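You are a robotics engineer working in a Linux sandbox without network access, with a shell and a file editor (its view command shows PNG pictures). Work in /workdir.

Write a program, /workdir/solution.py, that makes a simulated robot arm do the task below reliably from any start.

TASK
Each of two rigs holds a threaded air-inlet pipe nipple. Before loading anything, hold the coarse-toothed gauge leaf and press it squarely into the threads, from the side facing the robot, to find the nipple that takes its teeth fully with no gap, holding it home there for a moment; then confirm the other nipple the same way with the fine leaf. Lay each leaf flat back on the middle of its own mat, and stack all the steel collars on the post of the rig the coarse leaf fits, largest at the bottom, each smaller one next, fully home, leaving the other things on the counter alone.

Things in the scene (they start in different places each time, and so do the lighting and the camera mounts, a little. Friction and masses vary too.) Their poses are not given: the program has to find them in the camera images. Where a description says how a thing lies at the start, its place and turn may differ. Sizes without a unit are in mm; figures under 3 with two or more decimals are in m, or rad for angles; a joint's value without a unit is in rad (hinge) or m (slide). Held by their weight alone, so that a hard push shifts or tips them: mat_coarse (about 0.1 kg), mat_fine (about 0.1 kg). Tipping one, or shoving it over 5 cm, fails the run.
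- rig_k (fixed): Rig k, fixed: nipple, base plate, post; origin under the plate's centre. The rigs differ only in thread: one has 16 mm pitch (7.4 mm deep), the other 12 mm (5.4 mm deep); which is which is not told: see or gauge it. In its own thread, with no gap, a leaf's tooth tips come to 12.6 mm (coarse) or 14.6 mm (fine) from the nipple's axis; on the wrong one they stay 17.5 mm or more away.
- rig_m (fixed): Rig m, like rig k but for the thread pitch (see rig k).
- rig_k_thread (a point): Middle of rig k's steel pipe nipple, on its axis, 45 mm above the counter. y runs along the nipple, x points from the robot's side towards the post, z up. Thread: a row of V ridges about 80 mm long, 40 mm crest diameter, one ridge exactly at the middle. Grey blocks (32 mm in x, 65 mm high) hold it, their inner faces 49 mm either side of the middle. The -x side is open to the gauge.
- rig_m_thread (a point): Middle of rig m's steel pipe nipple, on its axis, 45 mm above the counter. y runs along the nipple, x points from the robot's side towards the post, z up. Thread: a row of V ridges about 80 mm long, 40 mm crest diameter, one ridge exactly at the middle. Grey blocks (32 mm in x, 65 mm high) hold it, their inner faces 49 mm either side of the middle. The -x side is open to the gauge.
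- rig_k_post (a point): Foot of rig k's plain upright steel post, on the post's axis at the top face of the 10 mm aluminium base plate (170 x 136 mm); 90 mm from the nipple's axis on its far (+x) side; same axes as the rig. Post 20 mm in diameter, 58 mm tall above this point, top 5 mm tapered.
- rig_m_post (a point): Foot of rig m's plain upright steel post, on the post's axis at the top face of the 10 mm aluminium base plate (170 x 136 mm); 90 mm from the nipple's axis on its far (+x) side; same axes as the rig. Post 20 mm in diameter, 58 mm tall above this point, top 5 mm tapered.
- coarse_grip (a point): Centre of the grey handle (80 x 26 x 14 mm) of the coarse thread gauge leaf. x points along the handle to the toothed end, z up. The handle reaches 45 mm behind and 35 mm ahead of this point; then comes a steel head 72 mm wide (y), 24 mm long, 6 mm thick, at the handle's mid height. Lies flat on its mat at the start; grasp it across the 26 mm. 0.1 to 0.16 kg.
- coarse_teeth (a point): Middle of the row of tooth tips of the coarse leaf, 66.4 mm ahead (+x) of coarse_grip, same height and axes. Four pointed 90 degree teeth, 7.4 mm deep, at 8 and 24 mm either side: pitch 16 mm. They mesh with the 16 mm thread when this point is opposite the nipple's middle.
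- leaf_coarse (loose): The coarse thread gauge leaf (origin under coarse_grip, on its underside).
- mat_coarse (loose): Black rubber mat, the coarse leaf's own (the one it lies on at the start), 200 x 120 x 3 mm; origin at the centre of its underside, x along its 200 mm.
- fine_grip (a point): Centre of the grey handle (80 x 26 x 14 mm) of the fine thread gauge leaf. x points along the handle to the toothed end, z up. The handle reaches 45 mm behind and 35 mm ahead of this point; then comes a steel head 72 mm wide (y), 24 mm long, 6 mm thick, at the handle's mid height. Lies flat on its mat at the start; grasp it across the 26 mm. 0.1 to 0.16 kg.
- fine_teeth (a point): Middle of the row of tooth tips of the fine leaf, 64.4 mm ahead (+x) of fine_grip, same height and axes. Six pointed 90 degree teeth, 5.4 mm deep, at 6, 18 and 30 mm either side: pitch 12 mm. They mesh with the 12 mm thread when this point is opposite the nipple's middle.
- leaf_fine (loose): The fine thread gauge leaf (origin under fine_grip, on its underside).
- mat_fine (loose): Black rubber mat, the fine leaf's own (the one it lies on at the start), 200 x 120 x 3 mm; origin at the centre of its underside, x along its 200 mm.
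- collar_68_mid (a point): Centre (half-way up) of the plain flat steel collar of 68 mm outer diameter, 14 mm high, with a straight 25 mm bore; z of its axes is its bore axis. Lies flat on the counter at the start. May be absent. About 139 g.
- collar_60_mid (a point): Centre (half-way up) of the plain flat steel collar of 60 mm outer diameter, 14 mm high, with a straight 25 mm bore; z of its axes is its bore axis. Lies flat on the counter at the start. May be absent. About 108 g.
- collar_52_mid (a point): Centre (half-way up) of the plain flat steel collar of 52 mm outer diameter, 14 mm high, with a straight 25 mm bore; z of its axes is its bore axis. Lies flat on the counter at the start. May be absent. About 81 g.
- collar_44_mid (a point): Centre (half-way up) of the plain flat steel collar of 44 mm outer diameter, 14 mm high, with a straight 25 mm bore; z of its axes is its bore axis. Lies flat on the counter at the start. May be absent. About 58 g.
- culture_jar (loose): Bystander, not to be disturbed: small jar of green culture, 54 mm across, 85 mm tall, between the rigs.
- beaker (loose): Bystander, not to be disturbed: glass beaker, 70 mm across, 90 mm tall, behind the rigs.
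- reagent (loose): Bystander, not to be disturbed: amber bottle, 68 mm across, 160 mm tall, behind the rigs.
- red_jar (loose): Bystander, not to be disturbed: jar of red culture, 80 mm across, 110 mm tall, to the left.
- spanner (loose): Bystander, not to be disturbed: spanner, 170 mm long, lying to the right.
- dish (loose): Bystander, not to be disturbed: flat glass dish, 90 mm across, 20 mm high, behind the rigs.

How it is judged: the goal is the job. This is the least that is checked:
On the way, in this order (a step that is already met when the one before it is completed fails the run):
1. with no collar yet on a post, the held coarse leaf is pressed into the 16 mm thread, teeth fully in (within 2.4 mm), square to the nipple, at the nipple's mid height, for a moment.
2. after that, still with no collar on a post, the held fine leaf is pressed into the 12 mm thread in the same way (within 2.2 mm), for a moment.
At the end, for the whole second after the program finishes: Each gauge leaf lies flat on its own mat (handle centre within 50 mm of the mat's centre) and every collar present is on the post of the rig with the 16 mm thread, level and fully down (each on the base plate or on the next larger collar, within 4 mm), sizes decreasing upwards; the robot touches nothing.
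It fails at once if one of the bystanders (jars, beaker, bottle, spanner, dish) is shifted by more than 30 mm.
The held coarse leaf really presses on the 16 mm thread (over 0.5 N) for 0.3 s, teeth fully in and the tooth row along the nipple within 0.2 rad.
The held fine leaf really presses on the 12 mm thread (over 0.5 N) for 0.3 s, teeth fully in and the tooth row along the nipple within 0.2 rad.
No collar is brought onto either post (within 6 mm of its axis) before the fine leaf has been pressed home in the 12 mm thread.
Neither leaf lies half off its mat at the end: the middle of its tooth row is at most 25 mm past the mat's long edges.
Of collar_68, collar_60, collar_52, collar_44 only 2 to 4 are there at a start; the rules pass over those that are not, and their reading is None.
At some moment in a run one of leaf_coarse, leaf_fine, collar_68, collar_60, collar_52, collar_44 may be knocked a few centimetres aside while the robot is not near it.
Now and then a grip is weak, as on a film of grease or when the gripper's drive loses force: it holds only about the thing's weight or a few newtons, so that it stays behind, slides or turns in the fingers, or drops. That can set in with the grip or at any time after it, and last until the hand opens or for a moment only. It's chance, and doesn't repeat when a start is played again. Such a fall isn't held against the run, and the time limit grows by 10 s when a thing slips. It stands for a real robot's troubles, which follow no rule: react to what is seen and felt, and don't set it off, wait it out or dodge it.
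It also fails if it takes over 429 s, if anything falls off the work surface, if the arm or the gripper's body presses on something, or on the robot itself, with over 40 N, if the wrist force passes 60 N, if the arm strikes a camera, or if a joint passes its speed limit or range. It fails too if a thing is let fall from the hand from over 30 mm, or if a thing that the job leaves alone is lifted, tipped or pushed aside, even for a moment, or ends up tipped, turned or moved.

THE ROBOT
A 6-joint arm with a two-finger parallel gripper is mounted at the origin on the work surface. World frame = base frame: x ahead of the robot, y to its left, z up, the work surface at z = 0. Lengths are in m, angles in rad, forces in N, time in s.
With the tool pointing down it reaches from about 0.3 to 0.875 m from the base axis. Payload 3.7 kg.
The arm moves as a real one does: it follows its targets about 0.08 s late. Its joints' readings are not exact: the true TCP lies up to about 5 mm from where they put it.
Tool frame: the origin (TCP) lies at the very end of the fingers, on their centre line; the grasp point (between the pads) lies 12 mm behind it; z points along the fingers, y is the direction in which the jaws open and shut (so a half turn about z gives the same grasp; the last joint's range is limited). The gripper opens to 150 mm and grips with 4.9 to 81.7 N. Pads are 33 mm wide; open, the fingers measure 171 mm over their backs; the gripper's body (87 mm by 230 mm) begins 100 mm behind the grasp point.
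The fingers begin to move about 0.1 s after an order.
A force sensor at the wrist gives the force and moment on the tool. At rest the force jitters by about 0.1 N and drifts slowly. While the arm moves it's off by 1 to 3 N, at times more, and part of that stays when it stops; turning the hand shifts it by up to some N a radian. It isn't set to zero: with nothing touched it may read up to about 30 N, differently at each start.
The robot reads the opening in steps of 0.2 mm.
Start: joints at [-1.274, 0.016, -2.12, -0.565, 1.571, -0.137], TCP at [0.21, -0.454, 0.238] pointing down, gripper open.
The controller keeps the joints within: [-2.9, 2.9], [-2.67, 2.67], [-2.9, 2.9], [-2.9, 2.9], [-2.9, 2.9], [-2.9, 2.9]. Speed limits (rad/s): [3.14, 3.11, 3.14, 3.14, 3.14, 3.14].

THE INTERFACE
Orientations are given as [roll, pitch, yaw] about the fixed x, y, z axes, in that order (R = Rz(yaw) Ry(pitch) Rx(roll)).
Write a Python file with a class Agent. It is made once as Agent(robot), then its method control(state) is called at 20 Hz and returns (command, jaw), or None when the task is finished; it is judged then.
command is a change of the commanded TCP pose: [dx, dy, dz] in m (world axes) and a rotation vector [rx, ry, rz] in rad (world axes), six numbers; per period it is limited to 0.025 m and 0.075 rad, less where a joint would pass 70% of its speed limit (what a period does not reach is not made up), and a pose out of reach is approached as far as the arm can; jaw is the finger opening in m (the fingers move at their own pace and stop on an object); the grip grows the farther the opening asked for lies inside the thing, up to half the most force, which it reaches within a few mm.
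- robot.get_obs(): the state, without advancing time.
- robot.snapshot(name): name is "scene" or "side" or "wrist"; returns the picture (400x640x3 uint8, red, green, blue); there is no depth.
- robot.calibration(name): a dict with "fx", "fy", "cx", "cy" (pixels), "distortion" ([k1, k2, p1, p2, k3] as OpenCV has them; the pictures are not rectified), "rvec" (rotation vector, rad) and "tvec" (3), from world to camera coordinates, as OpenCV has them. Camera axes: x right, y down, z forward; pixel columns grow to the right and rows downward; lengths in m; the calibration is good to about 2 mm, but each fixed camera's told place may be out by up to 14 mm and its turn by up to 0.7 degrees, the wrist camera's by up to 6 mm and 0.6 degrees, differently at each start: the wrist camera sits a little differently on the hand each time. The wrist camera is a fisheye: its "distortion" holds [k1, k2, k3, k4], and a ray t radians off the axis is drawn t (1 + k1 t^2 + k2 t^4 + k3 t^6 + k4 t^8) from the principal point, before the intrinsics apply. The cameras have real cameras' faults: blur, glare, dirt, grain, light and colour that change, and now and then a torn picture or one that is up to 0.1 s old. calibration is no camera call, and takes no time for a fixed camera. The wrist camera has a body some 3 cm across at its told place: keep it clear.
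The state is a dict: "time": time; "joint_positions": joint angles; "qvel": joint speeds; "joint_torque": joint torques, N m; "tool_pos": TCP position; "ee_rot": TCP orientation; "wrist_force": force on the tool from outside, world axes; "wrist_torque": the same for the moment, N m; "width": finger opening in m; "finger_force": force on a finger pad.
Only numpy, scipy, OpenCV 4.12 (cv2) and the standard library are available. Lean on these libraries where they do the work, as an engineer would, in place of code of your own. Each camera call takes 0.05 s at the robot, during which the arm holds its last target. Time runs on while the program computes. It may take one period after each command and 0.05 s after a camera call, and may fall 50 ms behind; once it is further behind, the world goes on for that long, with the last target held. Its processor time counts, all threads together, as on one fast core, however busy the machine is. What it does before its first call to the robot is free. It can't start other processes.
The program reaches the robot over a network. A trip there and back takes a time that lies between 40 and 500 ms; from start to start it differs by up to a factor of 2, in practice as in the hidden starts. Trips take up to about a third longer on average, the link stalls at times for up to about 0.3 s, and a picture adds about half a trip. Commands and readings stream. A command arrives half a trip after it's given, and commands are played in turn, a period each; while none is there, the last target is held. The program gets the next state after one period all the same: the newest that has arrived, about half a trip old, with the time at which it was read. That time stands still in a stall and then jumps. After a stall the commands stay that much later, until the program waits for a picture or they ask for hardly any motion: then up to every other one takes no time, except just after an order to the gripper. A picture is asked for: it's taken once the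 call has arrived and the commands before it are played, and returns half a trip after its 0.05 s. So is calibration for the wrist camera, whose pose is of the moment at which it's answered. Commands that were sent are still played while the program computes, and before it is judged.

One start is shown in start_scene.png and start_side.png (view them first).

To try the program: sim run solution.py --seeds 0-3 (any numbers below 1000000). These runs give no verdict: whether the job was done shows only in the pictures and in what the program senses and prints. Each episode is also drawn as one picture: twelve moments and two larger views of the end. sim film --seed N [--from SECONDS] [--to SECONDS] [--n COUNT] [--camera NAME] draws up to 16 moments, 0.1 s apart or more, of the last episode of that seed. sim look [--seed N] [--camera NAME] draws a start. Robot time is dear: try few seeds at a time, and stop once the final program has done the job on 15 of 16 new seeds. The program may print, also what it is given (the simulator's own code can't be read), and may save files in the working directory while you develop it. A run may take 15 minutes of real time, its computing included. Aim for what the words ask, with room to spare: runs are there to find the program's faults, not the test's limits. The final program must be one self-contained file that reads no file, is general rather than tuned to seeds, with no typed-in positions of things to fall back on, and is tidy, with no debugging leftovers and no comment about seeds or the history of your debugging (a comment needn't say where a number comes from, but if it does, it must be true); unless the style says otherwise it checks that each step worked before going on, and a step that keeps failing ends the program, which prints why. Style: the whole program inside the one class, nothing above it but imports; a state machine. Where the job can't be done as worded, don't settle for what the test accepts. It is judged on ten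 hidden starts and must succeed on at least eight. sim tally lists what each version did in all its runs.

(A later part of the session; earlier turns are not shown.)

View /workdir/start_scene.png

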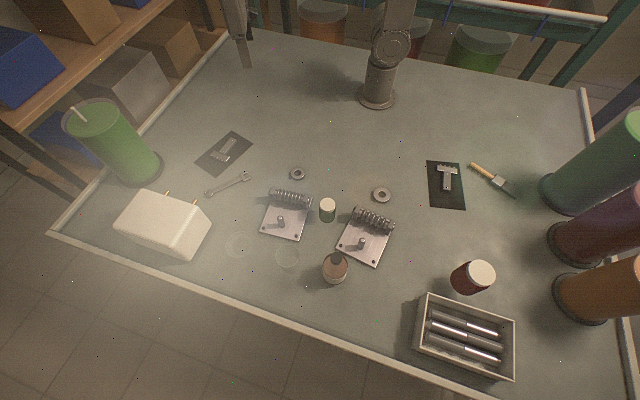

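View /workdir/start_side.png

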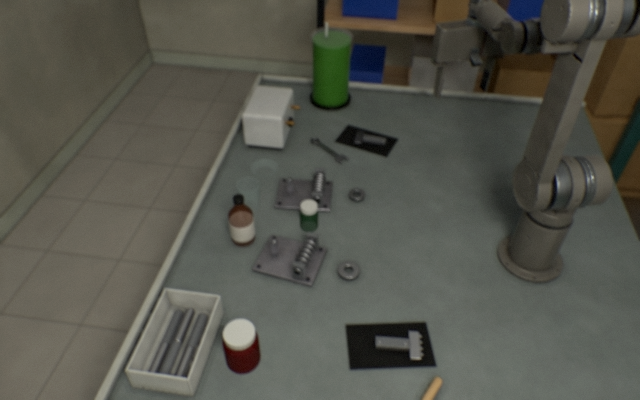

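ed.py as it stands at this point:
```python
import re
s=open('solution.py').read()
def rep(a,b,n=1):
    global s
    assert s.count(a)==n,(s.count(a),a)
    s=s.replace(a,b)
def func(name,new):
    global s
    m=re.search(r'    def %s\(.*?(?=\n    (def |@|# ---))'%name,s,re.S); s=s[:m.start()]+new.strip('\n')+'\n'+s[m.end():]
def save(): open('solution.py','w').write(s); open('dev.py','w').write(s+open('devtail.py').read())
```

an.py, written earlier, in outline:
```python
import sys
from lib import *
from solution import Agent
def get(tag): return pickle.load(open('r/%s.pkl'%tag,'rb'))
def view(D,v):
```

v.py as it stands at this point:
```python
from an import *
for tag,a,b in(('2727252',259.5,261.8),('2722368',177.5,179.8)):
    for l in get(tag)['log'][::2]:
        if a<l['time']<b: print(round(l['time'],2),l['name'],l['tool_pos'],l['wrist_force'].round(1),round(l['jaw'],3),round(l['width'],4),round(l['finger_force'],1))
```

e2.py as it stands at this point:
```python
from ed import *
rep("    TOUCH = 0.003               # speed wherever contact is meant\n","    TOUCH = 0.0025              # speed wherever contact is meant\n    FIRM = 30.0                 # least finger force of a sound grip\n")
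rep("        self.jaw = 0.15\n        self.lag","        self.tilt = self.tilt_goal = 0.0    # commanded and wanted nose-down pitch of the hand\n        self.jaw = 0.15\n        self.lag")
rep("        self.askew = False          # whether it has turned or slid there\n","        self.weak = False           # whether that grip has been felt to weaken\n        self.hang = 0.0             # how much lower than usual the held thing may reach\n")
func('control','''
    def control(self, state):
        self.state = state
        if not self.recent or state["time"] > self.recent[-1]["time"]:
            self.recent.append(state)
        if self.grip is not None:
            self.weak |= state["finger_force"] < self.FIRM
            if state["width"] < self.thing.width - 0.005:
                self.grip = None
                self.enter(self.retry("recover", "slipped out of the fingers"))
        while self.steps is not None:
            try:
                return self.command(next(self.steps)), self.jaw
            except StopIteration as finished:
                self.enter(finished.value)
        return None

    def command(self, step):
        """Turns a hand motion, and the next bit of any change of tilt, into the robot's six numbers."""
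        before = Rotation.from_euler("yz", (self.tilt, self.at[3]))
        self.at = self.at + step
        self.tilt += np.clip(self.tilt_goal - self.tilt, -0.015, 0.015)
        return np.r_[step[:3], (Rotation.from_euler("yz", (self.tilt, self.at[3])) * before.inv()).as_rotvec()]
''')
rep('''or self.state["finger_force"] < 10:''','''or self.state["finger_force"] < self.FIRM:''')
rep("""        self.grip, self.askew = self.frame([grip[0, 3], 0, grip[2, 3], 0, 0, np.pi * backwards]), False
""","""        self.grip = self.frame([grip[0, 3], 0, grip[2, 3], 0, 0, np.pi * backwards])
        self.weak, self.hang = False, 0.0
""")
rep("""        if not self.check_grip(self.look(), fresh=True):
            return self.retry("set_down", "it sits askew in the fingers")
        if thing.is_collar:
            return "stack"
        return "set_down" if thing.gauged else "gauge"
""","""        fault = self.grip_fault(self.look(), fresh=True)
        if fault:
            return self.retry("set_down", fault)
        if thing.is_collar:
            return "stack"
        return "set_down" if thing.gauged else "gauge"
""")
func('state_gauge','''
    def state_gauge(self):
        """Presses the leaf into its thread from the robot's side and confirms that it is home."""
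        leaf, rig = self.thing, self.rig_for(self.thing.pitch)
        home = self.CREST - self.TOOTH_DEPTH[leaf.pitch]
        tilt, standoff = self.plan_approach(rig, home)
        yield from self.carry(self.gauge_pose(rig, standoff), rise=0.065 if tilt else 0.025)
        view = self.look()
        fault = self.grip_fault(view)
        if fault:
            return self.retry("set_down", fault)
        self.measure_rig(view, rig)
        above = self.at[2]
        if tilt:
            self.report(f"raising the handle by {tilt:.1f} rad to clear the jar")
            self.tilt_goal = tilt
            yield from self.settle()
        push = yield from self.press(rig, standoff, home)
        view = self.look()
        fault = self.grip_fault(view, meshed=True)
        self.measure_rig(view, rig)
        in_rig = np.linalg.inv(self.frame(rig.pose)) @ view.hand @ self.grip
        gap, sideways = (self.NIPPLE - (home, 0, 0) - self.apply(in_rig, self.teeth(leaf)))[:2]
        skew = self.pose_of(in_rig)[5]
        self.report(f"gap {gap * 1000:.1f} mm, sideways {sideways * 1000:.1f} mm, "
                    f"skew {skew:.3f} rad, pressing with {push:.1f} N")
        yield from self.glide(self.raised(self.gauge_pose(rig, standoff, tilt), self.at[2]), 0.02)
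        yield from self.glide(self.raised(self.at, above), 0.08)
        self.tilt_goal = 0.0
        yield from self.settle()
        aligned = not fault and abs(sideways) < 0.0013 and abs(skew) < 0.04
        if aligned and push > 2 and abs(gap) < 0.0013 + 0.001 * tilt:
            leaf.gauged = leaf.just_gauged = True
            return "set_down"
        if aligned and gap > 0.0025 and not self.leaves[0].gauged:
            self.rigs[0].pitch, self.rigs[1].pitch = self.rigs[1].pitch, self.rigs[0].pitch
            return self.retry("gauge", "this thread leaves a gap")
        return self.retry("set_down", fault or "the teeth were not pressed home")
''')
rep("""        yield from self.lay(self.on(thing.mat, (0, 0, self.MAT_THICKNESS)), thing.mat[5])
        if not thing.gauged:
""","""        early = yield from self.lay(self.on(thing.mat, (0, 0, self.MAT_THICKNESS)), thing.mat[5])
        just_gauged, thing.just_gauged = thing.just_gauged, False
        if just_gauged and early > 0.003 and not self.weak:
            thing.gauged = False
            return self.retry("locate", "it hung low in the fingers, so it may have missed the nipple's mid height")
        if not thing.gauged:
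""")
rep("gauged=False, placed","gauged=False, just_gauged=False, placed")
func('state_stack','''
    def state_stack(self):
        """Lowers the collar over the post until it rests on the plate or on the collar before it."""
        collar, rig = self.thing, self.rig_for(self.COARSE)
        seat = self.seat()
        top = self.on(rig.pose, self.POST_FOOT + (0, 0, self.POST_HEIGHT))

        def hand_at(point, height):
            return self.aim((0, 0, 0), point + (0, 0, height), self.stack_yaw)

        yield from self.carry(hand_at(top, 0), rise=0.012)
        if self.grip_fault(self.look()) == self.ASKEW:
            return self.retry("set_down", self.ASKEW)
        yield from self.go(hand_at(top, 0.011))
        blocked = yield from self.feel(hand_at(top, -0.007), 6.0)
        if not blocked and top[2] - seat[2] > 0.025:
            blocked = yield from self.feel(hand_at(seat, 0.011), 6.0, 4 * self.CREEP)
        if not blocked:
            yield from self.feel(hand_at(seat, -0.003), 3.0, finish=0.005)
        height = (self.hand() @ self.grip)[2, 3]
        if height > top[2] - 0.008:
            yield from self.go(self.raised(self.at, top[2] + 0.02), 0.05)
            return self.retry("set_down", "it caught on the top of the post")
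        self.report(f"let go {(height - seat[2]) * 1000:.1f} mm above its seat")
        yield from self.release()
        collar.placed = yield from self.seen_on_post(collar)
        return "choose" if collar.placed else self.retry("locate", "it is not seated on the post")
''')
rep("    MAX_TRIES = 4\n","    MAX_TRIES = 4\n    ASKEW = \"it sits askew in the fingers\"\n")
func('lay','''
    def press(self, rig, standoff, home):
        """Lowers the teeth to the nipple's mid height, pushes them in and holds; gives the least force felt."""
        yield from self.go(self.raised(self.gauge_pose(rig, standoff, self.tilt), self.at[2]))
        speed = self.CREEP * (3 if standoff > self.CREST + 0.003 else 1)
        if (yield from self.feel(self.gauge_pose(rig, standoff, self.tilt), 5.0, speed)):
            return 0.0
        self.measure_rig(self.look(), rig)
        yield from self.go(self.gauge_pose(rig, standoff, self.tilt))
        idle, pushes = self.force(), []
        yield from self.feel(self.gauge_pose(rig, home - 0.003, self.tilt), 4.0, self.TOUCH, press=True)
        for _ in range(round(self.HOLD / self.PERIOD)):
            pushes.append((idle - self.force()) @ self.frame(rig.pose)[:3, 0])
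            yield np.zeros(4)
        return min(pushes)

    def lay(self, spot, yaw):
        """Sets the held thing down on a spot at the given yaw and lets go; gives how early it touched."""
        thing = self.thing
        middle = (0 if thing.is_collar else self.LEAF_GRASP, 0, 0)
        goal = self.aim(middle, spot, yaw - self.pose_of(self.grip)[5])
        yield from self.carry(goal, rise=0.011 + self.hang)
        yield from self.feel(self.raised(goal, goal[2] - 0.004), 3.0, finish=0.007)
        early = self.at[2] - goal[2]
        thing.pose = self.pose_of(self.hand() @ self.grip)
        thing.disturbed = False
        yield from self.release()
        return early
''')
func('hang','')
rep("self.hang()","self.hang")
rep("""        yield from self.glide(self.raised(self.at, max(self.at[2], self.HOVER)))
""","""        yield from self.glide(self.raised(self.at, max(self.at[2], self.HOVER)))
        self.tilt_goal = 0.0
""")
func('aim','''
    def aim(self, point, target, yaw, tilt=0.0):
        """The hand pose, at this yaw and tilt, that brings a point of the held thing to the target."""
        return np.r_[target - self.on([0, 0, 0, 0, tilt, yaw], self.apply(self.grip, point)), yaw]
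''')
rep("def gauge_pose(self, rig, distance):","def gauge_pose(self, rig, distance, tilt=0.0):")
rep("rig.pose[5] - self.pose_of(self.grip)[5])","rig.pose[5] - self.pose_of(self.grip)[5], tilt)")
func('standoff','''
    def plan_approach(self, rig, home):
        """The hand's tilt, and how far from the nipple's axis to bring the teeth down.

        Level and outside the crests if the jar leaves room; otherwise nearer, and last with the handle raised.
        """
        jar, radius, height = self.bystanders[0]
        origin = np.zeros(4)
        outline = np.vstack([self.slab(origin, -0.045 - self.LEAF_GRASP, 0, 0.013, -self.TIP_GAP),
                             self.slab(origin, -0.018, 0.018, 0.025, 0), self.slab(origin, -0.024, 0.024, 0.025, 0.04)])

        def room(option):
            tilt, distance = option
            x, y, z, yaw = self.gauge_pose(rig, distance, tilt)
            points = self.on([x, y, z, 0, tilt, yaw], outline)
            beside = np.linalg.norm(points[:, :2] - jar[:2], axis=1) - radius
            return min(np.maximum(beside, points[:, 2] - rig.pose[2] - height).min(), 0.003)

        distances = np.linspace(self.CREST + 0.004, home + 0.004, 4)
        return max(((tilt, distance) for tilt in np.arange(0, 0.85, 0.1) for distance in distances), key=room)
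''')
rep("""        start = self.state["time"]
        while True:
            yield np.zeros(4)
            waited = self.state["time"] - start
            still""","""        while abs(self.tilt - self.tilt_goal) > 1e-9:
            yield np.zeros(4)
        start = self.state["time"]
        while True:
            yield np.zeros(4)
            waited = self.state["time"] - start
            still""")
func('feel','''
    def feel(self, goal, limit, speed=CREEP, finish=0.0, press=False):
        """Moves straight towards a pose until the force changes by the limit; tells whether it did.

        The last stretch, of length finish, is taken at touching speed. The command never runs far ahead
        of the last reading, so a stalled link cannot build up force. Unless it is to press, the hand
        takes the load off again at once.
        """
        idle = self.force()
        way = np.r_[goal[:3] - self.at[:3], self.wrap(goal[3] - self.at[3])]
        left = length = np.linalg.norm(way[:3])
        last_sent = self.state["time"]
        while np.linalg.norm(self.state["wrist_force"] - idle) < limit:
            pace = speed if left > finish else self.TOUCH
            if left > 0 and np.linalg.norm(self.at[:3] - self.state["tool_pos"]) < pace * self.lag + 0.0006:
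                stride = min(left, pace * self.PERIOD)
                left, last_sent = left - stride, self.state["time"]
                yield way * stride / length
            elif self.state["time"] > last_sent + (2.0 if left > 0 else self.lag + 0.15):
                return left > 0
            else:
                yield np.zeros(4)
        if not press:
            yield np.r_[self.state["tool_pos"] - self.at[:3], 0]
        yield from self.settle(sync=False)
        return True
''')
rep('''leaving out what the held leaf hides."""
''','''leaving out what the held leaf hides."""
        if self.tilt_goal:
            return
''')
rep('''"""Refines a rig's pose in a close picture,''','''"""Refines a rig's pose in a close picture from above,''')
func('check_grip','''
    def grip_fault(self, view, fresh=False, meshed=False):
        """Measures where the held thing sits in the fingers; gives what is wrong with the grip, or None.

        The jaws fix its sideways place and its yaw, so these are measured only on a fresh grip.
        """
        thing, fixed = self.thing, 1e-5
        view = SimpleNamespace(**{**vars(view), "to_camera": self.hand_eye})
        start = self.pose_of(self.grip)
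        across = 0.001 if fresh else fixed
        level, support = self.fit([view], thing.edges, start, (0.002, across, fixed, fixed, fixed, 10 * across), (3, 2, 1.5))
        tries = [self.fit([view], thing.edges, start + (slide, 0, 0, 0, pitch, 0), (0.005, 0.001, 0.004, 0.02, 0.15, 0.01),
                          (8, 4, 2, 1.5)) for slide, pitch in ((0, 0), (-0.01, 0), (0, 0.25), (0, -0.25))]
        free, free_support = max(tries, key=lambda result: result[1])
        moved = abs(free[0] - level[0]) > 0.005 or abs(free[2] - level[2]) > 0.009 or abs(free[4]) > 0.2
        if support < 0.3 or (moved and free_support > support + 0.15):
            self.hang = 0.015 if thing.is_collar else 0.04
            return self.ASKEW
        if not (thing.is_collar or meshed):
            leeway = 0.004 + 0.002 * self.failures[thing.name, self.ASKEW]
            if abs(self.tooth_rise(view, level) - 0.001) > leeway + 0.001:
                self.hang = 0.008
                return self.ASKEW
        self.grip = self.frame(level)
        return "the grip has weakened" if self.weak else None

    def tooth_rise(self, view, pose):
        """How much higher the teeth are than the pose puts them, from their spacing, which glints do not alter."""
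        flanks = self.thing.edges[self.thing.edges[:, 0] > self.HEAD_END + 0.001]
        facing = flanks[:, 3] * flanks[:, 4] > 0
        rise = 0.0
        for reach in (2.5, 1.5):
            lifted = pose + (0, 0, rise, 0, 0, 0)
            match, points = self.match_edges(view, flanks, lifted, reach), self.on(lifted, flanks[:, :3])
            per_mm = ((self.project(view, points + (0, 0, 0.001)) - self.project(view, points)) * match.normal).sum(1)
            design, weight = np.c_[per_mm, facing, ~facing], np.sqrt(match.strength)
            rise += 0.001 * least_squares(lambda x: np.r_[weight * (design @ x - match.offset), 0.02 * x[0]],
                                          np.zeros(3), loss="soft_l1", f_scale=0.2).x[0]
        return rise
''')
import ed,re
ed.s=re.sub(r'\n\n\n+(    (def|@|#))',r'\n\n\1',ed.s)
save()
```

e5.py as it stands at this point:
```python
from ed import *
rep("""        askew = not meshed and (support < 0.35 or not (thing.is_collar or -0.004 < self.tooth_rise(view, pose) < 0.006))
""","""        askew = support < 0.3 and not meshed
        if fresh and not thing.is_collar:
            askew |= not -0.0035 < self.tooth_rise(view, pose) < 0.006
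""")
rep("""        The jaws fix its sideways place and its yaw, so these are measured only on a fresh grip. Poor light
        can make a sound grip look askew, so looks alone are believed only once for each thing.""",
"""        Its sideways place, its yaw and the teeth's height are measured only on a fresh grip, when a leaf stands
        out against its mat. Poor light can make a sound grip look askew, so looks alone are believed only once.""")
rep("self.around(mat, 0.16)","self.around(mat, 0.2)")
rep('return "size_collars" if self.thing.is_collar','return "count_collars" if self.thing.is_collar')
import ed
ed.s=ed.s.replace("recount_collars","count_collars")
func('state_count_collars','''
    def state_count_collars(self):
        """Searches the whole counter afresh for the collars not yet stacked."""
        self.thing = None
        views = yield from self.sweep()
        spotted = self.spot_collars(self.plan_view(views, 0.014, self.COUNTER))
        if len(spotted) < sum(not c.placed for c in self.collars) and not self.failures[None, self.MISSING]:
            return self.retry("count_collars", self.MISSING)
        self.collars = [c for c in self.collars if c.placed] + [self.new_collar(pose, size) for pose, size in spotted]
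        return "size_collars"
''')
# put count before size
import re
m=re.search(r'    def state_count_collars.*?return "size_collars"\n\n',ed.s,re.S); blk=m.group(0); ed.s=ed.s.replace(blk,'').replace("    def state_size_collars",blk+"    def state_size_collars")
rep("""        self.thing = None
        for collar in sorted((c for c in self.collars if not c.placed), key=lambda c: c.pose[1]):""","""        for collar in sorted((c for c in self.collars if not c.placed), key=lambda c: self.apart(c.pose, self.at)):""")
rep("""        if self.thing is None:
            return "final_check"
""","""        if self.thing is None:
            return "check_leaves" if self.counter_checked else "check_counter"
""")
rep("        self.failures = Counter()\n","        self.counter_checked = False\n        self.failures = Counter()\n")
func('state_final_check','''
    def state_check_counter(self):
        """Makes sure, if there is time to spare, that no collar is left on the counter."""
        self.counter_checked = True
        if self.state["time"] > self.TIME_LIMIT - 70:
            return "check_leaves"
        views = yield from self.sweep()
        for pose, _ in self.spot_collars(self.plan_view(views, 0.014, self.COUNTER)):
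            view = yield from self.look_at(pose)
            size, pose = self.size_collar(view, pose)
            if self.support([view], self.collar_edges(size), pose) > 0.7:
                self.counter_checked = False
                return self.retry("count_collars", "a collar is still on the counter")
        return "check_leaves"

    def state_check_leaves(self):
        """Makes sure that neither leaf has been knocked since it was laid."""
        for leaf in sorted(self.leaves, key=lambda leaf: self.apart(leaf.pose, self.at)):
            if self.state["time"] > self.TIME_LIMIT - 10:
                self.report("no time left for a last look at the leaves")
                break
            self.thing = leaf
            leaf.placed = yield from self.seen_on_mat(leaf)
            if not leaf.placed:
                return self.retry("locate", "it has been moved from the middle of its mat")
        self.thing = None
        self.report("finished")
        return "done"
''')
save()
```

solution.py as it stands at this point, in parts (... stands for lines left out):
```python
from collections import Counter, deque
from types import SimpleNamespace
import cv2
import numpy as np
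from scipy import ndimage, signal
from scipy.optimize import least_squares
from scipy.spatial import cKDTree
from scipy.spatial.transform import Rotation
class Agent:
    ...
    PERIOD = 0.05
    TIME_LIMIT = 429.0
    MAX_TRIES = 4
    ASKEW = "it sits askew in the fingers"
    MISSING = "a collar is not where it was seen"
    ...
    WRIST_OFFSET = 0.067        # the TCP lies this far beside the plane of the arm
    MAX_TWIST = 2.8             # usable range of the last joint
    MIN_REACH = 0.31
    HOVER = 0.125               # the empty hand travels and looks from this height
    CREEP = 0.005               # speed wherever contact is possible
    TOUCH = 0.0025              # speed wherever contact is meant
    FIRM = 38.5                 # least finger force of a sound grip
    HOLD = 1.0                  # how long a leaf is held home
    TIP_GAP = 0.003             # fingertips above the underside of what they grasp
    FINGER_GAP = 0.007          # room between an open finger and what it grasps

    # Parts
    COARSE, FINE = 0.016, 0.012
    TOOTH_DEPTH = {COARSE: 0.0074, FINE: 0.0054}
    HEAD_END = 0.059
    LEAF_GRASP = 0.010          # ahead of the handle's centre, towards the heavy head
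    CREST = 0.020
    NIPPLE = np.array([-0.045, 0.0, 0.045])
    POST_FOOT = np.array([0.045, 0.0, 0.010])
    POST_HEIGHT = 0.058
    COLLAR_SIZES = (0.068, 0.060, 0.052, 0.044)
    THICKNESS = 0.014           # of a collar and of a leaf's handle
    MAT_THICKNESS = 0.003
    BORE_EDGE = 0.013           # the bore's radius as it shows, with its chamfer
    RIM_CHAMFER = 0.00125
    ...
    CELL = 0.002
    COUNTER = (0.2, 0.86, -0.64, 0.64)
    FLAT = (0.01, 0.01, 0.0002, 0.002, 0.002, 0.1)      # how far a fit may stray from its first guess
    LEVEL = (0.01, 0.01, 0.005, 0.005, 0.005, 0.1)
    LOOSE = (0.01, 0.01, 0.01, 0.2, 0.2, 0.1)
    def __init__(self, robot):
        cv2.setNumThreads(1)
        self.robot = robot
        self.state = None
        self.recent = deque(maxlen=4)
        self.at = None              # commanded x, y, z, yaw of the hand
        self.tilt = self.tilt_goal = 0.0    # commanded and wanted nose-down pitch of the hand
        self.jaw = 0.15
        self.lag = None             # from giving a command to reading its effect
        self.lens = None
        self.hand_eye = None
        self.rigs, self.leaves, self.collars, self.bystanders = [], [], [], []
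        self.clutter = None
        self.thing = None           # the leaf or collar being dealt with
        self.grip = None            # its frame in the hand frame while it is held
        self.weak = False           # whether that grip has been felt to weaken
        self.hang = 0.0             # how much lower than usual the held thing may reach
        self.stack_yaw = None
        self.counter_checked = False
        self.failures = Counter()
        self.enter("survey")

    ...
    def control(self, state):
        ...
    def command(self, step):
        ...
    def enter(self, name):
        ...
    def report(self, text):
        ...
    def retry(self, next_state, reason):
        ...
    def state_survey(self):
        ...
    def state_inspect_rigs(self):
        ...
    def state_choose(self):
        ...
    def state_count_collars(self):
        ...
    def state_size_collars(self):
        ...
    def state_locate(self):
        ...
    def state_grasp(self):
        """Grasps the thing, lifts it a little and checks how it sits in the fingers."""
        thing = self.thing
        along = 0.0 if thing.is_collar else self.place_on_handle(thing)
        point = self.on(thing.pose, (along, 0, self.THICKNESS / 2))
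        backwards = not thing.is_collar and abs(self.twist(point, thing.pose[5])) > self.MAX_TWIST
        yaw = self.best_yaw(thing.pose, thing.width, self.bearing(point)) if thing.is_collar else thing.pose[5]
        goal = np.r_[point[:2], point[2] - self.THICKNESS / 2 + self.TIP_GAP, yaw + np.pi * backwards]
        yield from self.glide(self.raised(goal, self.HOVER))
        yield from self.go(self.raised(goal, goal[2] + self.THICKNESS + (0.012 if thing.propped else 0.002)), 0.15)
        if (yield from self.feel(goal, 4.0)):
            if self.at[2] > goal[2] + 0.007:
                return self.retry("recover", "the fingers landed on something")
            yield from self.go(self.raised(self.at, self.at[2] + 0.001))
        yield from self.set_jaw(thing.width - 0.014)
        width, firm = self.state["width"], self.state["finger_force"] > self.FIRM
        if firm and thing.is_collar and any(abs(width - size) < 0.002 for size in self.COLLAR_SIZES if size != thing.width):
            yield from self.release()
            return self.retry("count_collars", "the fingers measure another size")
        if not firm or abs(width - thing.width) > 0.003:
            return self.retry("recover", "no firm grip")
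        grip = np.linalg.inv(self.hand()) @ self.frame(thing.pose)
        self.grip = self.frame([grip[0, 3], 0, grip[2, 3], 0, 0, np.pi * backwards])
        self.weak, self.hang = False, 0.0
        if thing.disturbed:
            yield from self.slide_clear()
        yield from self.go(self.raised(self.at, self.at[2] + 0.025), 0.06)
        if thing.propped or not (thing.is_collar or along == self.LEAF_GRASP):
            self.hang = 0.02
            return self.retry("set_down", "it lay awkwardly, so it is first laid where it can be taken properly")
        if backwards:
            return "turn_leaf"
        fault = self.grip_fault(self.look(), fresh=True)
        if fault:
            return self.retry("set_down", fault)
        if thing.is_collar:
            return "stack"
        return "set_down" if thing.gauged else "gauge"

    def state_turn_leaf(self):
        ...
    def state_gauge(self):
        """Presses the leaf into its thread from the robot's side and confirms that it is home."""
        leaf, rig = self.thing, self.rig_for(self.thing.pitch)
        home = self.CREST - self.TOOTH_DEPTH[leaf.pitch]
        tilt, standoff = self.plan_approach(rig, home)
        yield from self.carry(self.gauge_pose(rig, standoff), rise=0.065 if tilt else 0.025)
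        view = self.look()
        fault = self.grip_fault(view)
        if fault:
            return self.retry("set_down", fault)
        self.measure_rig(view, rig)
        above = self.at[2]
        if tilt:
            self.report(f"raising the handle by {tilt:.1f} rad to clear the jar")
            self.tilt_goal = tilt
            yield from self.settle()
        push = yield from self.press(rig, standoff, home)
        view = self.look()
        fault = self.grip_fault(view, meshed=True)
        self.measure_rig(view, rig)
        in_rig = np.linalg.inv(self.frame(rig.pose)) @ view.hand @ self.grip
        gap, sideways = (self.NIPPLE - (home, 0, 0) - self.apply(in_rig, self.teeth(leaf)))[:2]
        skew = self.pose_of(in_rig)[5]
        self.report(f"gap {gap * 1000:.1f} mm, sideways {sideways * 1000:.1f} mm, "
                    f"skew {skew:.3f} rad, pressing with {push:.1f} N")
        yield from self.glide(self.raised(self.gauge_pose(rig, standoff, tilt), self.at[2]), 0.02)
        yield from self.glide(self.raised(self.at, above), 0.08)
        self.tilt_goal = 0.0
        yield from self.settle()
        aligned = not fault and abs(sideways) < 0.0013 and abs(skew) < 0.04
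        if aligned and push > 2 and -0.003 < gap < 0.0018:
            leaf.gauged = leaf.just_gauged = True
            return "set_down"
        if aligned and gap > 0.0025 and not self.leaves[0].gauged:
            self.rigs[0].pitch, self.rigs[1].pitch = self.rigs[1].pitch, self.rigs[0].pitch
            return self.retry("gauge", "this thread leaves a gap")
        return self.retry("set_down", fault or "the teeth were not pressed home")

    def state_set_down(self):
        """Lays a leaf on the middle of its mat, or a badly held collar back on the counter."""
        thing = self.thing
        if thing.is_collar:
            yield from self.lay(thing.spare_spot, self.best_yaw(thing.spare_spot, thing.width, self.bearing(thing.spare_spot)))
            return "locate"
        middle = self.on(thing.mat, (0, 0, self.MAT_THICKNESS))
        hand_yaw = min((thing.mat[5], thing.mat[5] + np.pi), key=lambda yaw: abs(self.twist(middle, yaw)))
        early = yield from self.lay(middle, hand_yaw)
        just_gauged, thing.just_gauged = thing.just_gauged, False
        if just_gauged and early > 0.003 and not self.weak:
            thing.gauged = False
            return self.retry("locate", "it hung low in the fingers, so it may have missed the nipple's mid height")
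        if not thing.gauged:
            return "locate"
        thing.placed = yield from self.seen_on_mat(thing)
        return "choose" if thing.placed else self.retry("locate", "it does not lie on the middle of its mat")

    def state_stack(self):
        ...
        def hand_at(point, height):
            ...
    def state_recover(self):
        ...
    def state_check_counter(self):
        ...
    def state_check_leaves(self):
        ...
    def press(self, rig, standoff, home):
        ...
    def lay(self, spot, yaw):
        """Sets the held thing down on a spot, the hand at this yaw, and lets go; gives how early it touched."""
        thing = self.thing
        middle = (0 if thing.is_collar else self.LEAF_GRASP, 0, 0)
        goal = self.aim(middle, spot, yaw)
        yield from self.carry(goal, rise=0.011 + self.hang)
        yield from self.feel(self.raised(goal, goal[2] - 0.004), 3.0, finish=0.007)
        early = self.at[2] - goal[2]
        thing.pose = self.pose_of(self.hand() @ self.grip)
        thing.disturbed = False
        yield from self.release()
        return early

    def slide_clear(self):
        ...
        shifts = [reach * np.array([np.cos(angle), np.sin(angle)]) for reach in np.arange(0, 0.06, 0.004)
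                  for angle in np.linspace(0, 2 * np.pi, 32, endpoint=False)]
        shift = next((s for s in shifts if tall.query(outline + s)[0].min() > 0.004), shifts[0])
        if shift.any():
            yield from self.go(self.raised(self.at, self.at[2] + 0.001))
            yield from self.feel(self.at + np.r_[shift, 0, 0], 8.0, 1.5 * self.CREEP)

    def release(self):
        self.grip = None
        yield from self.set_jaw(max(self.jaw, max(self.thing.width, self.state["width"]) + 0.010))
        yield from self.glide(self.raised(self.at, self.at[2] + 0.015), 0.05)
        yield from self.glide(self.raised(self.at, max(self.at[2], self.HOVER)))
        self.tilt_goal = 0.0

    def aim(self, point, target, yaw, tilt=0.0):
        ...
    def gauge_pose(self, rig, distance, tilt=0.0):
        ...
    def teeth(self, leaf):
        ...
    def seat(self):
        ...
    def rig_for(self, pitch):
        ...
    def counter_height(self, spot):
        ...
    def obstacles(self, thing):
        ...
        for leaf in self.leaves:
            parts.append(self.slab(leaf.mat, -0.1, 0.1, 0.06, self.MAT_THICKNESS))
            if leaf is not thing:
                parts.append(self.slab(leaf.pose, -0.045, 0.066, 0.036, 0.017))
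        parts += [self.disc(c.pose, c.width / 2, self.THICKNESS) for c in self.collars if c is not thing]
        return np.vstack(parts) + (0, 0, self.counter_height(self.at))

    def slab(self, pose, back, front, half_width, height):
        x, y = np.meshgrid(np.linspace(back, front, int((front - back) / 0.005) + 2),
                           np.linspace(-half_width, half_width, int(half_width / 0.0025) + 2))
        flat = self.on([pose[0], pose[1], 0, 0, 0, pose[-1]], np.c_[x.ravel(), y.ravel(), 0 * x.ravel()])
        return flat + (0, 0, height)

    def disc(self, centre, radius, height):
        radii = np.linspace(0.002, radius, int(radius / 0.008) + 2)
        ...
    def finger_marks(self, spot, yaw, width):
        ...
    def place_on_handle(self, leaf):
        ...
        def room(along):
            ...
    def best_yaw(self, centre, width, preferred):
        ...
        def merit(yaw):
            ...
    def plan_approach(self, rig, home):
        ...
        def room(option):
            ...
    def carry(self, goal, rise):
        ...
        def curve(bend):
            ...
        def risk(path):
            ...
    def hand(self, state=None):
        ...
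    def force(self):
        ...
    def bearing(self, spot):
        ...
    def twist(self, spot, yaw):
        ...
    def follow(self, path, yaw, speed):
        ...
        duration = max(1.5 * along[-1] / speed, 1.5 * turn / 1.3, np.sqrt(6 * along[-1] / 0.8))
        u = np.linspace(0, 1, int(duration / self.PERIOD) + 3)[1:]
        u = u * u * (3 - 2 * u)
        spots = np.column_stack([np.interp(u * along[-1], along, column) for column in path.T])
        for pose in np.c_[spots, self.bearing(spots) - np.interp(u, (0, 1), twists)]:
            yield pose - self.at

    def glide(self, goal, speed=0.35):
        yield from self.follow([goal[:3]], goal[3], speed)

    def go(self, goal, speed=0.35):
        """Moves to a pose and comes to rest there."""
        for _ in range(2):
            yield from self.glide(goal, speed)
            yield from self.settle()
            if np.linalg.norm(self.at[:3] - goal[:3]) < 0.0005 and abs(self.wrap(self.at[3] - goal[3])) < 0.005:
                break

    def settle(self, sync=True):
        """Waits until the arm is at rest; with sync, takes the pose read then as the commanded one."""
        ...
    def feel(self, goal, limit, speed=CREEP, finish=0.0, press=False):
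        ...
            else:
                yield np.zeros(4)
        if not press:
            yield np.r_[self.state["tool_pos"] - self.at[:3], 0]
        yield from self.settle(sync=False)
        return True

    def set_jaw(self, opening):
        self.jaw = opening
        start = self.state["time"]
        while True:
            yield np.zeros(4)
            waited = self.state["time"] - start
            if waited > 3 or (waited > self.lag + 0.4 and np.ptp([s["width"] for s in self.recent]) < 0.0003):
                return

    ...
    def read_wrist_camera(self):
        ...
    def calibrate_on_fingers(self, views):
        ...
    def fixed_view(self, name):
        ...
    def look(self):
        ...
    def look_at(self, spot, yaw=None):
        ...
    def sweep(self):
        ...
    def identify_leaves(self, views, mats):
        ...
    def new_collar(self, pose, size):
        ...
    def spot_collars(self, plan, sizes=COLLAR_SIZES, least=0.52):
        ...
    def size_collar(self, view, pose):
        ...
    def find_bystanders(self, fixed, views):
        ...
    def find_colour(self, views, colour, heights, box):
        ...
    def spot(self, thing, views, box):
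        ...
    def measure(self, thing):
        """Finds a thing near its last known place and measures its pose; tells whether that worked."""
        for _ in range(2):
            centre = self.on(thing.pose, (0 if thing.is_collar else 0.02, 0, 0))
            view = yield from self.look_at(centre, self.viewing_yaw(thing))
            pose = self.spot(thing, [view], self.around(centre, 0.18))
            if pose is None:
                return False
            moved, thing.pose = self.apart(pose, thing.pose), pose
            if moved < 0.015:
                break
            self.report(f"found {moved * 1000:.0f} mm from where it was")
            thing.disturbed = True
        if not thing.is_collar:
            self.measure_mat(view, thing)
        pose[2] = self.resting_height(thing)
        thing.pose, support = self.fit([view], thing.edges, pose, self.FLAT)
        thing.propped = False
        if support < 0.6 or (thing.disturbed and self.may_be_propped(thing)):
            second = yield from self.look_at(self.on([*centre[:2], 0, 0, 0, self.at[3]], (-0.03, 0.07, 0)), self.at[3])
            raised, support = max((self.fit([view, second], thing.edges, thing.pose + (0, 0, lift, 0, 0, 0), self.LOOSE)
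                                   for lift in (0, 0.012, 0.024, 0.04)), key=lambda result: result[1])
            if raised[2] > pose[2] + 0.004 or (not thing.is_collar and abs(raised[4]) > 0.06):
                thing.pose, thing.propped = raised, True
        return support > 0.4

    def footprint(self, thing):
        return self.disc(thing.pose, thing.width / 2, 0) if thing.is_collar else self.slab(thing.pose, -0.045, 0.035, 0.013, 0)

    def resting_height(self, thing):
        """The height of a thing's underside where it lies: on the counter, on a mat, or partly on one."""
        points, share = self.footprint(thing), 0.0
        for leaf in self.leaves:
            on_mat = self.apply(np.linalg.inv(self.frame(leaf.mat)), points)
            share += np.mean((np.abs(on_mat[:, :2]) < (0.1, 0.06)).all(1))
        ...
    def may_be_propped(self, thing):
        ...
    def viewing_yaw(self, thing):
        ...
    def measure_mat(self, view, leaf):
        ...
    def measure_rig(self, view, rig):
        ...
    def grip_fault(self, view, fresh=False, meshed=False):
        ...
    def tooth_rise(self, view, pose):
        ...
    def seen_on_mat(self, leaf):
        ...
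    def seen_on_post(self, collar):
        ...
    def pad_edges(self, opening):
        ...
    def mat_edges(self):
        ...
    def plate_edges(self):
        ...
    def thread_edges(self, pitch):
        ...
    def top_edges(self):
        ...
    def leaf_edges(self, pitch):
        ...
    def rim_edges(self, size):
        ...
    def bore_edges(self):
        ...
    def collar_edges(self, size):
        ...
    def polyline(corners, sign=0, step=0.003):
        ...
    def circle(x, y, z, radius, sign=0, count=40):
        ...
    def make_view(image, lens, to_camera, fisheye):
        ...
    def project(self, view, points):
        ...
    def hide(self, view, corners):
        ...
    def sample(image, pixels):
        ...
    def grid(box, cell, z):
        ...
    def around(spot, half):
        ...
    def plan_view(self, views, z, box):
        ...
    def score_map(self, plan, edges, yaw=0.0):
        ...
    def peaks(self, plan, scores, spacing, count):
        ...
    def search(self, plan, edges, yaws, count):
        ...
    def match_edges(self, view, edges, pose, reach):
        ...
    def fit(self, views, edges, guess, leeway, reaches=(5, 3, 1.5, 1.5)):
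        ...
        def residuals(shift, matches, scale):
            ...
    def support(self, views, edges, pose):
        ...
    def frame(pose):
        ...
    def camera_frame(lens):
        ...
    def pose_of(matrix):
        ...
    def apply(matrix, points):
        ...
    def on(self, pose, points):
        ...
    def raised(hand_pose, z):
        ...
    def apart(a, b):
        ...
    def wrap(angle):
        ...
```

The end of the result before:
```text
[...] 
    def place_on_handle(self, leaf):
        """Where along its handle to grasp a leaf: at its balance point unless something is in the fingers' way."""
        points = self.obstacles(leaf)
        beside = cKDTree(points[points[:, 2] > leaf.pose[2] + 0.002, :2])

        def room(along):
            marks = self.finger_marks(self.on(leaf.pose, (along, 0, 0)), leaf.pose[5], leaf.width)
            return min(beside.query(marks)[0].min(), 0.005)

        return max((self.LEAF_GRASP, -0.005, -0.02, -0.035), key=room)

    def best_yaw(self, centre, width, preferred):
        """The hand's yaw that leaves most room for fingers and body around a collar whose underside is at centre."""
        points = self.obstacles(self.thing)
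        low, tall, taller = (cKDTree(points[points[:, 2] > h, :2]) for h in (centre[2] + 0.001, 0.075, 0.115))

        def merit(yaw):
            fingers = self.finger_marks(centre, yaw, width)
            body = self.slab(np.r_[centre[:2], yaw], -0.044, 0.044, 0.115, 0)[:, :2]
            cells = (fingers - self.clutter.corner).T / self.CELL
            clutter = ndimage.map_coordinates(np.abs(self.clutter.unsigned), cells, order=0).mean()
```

```bash
cd /workdir; cat > e6.py <<'E'
from ed import *
rep("""        aligned = not fault and abs(sideways) < 0.0013 and abs(skew) < 0.04
        if aligned and push > 2 and -0.003""","""        pressed = not fault and push > 2 and abs(sideways) < 0.0013 and abs(skew) < 0.04
        if pressed and -0.003""")
rep("if aligned and gap","if pressed and gap")
rep("""            return "turn_leaf"
""","""            return "set_down" if thing.gauged else "turn_leaf"
""")
rep("rise=0.011 + self.hang","rise=0.012 + self.hang")
rep("""            yield from self.lay(thing.spare_spot, self.best_yaw(thing.spare_spot, thing.width, self.bearing(thing.spare_spot)))
""","""            spot = thing.spare_spot
            yield from self.lay(spot, self.best_yaw(spot, thing.width, self.bearing(spot)))
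""")
func('glide','''
    def glide(self, goal, speed=0.35):
        """Moves straight to a pose, bowing outwards where that would come too near the base."""
        path = np.linspace(self.at[:3], goal[:3], 30)
        radii = np.linalg.norm(path[:, :2], axis=1)
        path[:, :2] *= np.maximum(1, min(self.MIN_REACH, radii[0], radii[-1]) / radii)[:, None]
        yield from self.follow(path, goal[3], speed)
''')
func('footprint','')
func('resting_height','''
    def share_on_mats(self, thing):
        """How much of a collar, or of a leaf's handle, lies over a mat."""
        points = self.disc(thing.pose, thing.width / 2, 0) if thing.is_collar else \\
            self.slab(thing.pose, -0.045, 0.035, 0.013, 0)
        on_mats = [self.apply(np.linalg.inv(self.frame(leaf.mat)), points)[:, :2] for leaf in self.leaves]
        return sum(np.mean((np.abs(local) < (0.1, 0.06)).all(1)) for local in on_mats)
'''.replace("""        points = self.disc(thing.pose, thing.width / 2, 0) if thing.is_collar else \\
            self.slab(thing.pose, -0.045, 0.035, 0.013, 0)
""","""        if thing.is_collar:
            points = self.disc(thing.pose, thing.width / 2, 0)
        else:
            points = self.slab(thing.pose, -0.045, 0.035, 0.013, 0)
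"""))
rep("""        pose[2] = self.resting_height(thing)
""","""        share = self.share_on_mats(thing)
        pose[2] = self.counter_height(pose) + self.MAT_THICKNESS * min(1.0, 2 * share)
""")
rep("        thing.propped = False\n","        thing.propped = not thing.is_collar and 0.02 < share < 0.75\n")
rep("        return support > 0.4\n","        return support > 0.48\n")
rep("""            return self.retry("set_down", "it lay awkwardly, so it is first laid where it can be taken properly")
""","""            return self.retry("set_down", "it lay awkwardly, so it is laid flat in the open")
""")
rep("        self.at = None              #","        self.at = None              #")
rep("        self.tilt = self.tilt_goal = 0.0    # commanded and wanted nose-down pitch of the hand\n","        self.tilt = 0.0             # commanded nose-down pitch of the hand\n        self.tilt_goal = 0.0\n")
rep("    LEAF_GRASP = 0.010          # ahead of the handle's centre, towards the heavy head","    LEAF_GRASP = 0.010          # a leaf's balance point, ahead of the handle's centre")
rep("    def release(self):\n","    def release(self):\n        \"\"\"Opens the fingers a little and rises clear.\"\"\"\n")
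rep("    def set_jaw(self, opening):\n","    def set_jaw(self, opening):\n        \"\"\"Orders an opening and waits until the fingers have stopped.\"\"\"\n")
rep("    def slab(self, pose, back, front, half_width, height):\n","    def slab(self, pose, back, front, half_width, height):\n        \"\"\"Points that cover a level rectangle placed by a pose's x, y and yaw (its last entry).\"\"\"\n")
import ed,re
ed.s=re.sub(r'\n\n\n+(    (def|@|#))',r'\n\n\1',ed.s)
save()
E
python3 e6.py; awk 'length>122{print FNR": "$0}' solution.py; cat > v.py <<'E'
from an import *
for tag in '2656735 2722368 2654511 2803335 2799585 2803929 2797523'.split():
    D=get(tag);A.hand_eye=D['he'];T=np.array([l['time'] for l in D['log']]);W=[]
    for im,lens,fe,t,n in D['imgs']:
        if n=='final_check' and len(W)<5:
            st=D['log'][np.searchsorted(T,t+.01)];w=A.make_view(im if im.ndim==3 else cv2.imdecode(im,1),lens,A.hand_eye@np.linalg.inv(A.hand(st)),True);w.clear[308:]=0;W.append(w)
    j=D['by'][0][0];s,p=A.search(A.plan_view(W,.085,A.around(j,.06)),A.circle(0,0,0,.025,1,64),[0.],1)[0]
    print(tag,round(s,2),((p-j)[:2]*1000).round(1))
E
python3 v.py
```

```text
243:         if firm and thing.is_collar and any(abs(width - size) < 0.002 for size in self.COLLAR_SIZES if size != thing.width):
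590:         return np.arctan2(spot[..., 1], spot[..., 0]) - np.arcsin(self.WRIST_OFFSET / np.hypot(spot[..., 0], spot[..., 1]))
779:         jar = self.find_colour(fixed + views, green, (0.015, 0.035, 0.055), (0.33, 0.85, between[0] - 0.05, between[1] + 0.05))
806:             found = [pose for score, pose in self.search(plan, thing.edges, np.arange(-np.pi, np.pi, 0.1), 2) if score > 0.42]
809:         others = [other for other in self.leaves + self.collars if other is not thing and other.is_collar == thing.is_collar]
959:         blocks = [self.polyline([(self.NIPPLE[0] + x, side * y, 0.065) for x, y in corners], 0, 0.005) for side in (1, -1)]
960:         return np.vstack([self.circle(self.POST_FOOT[0], 0, self.POST_FOOT[2] + self.POST_HEIGHT, 0.0053, count=16), *blocks])
969:         handle = self.polyline([(0.033, 0.0127, top), (-0.0448, 0.0127, top), (-0.0448, -0.0127, top), (0.033, -0.0127, top)])
1084:         return [(score, np.r_[spot, 0, 0, 0, yaws[index]]) for score, spot, index in self.peaks(plan, scores, 0.13, count)]
2656735 0.9 [0. 0.]
2722368 0.9 [0. 0.]
2654511 0.92 [0. 0.]
2803335 0.91 [0. 0.]
2799585 0.89 [2. 2.]
2803929 0.92 [0. 0.]
2797523 0.84 [0. 2.]
```

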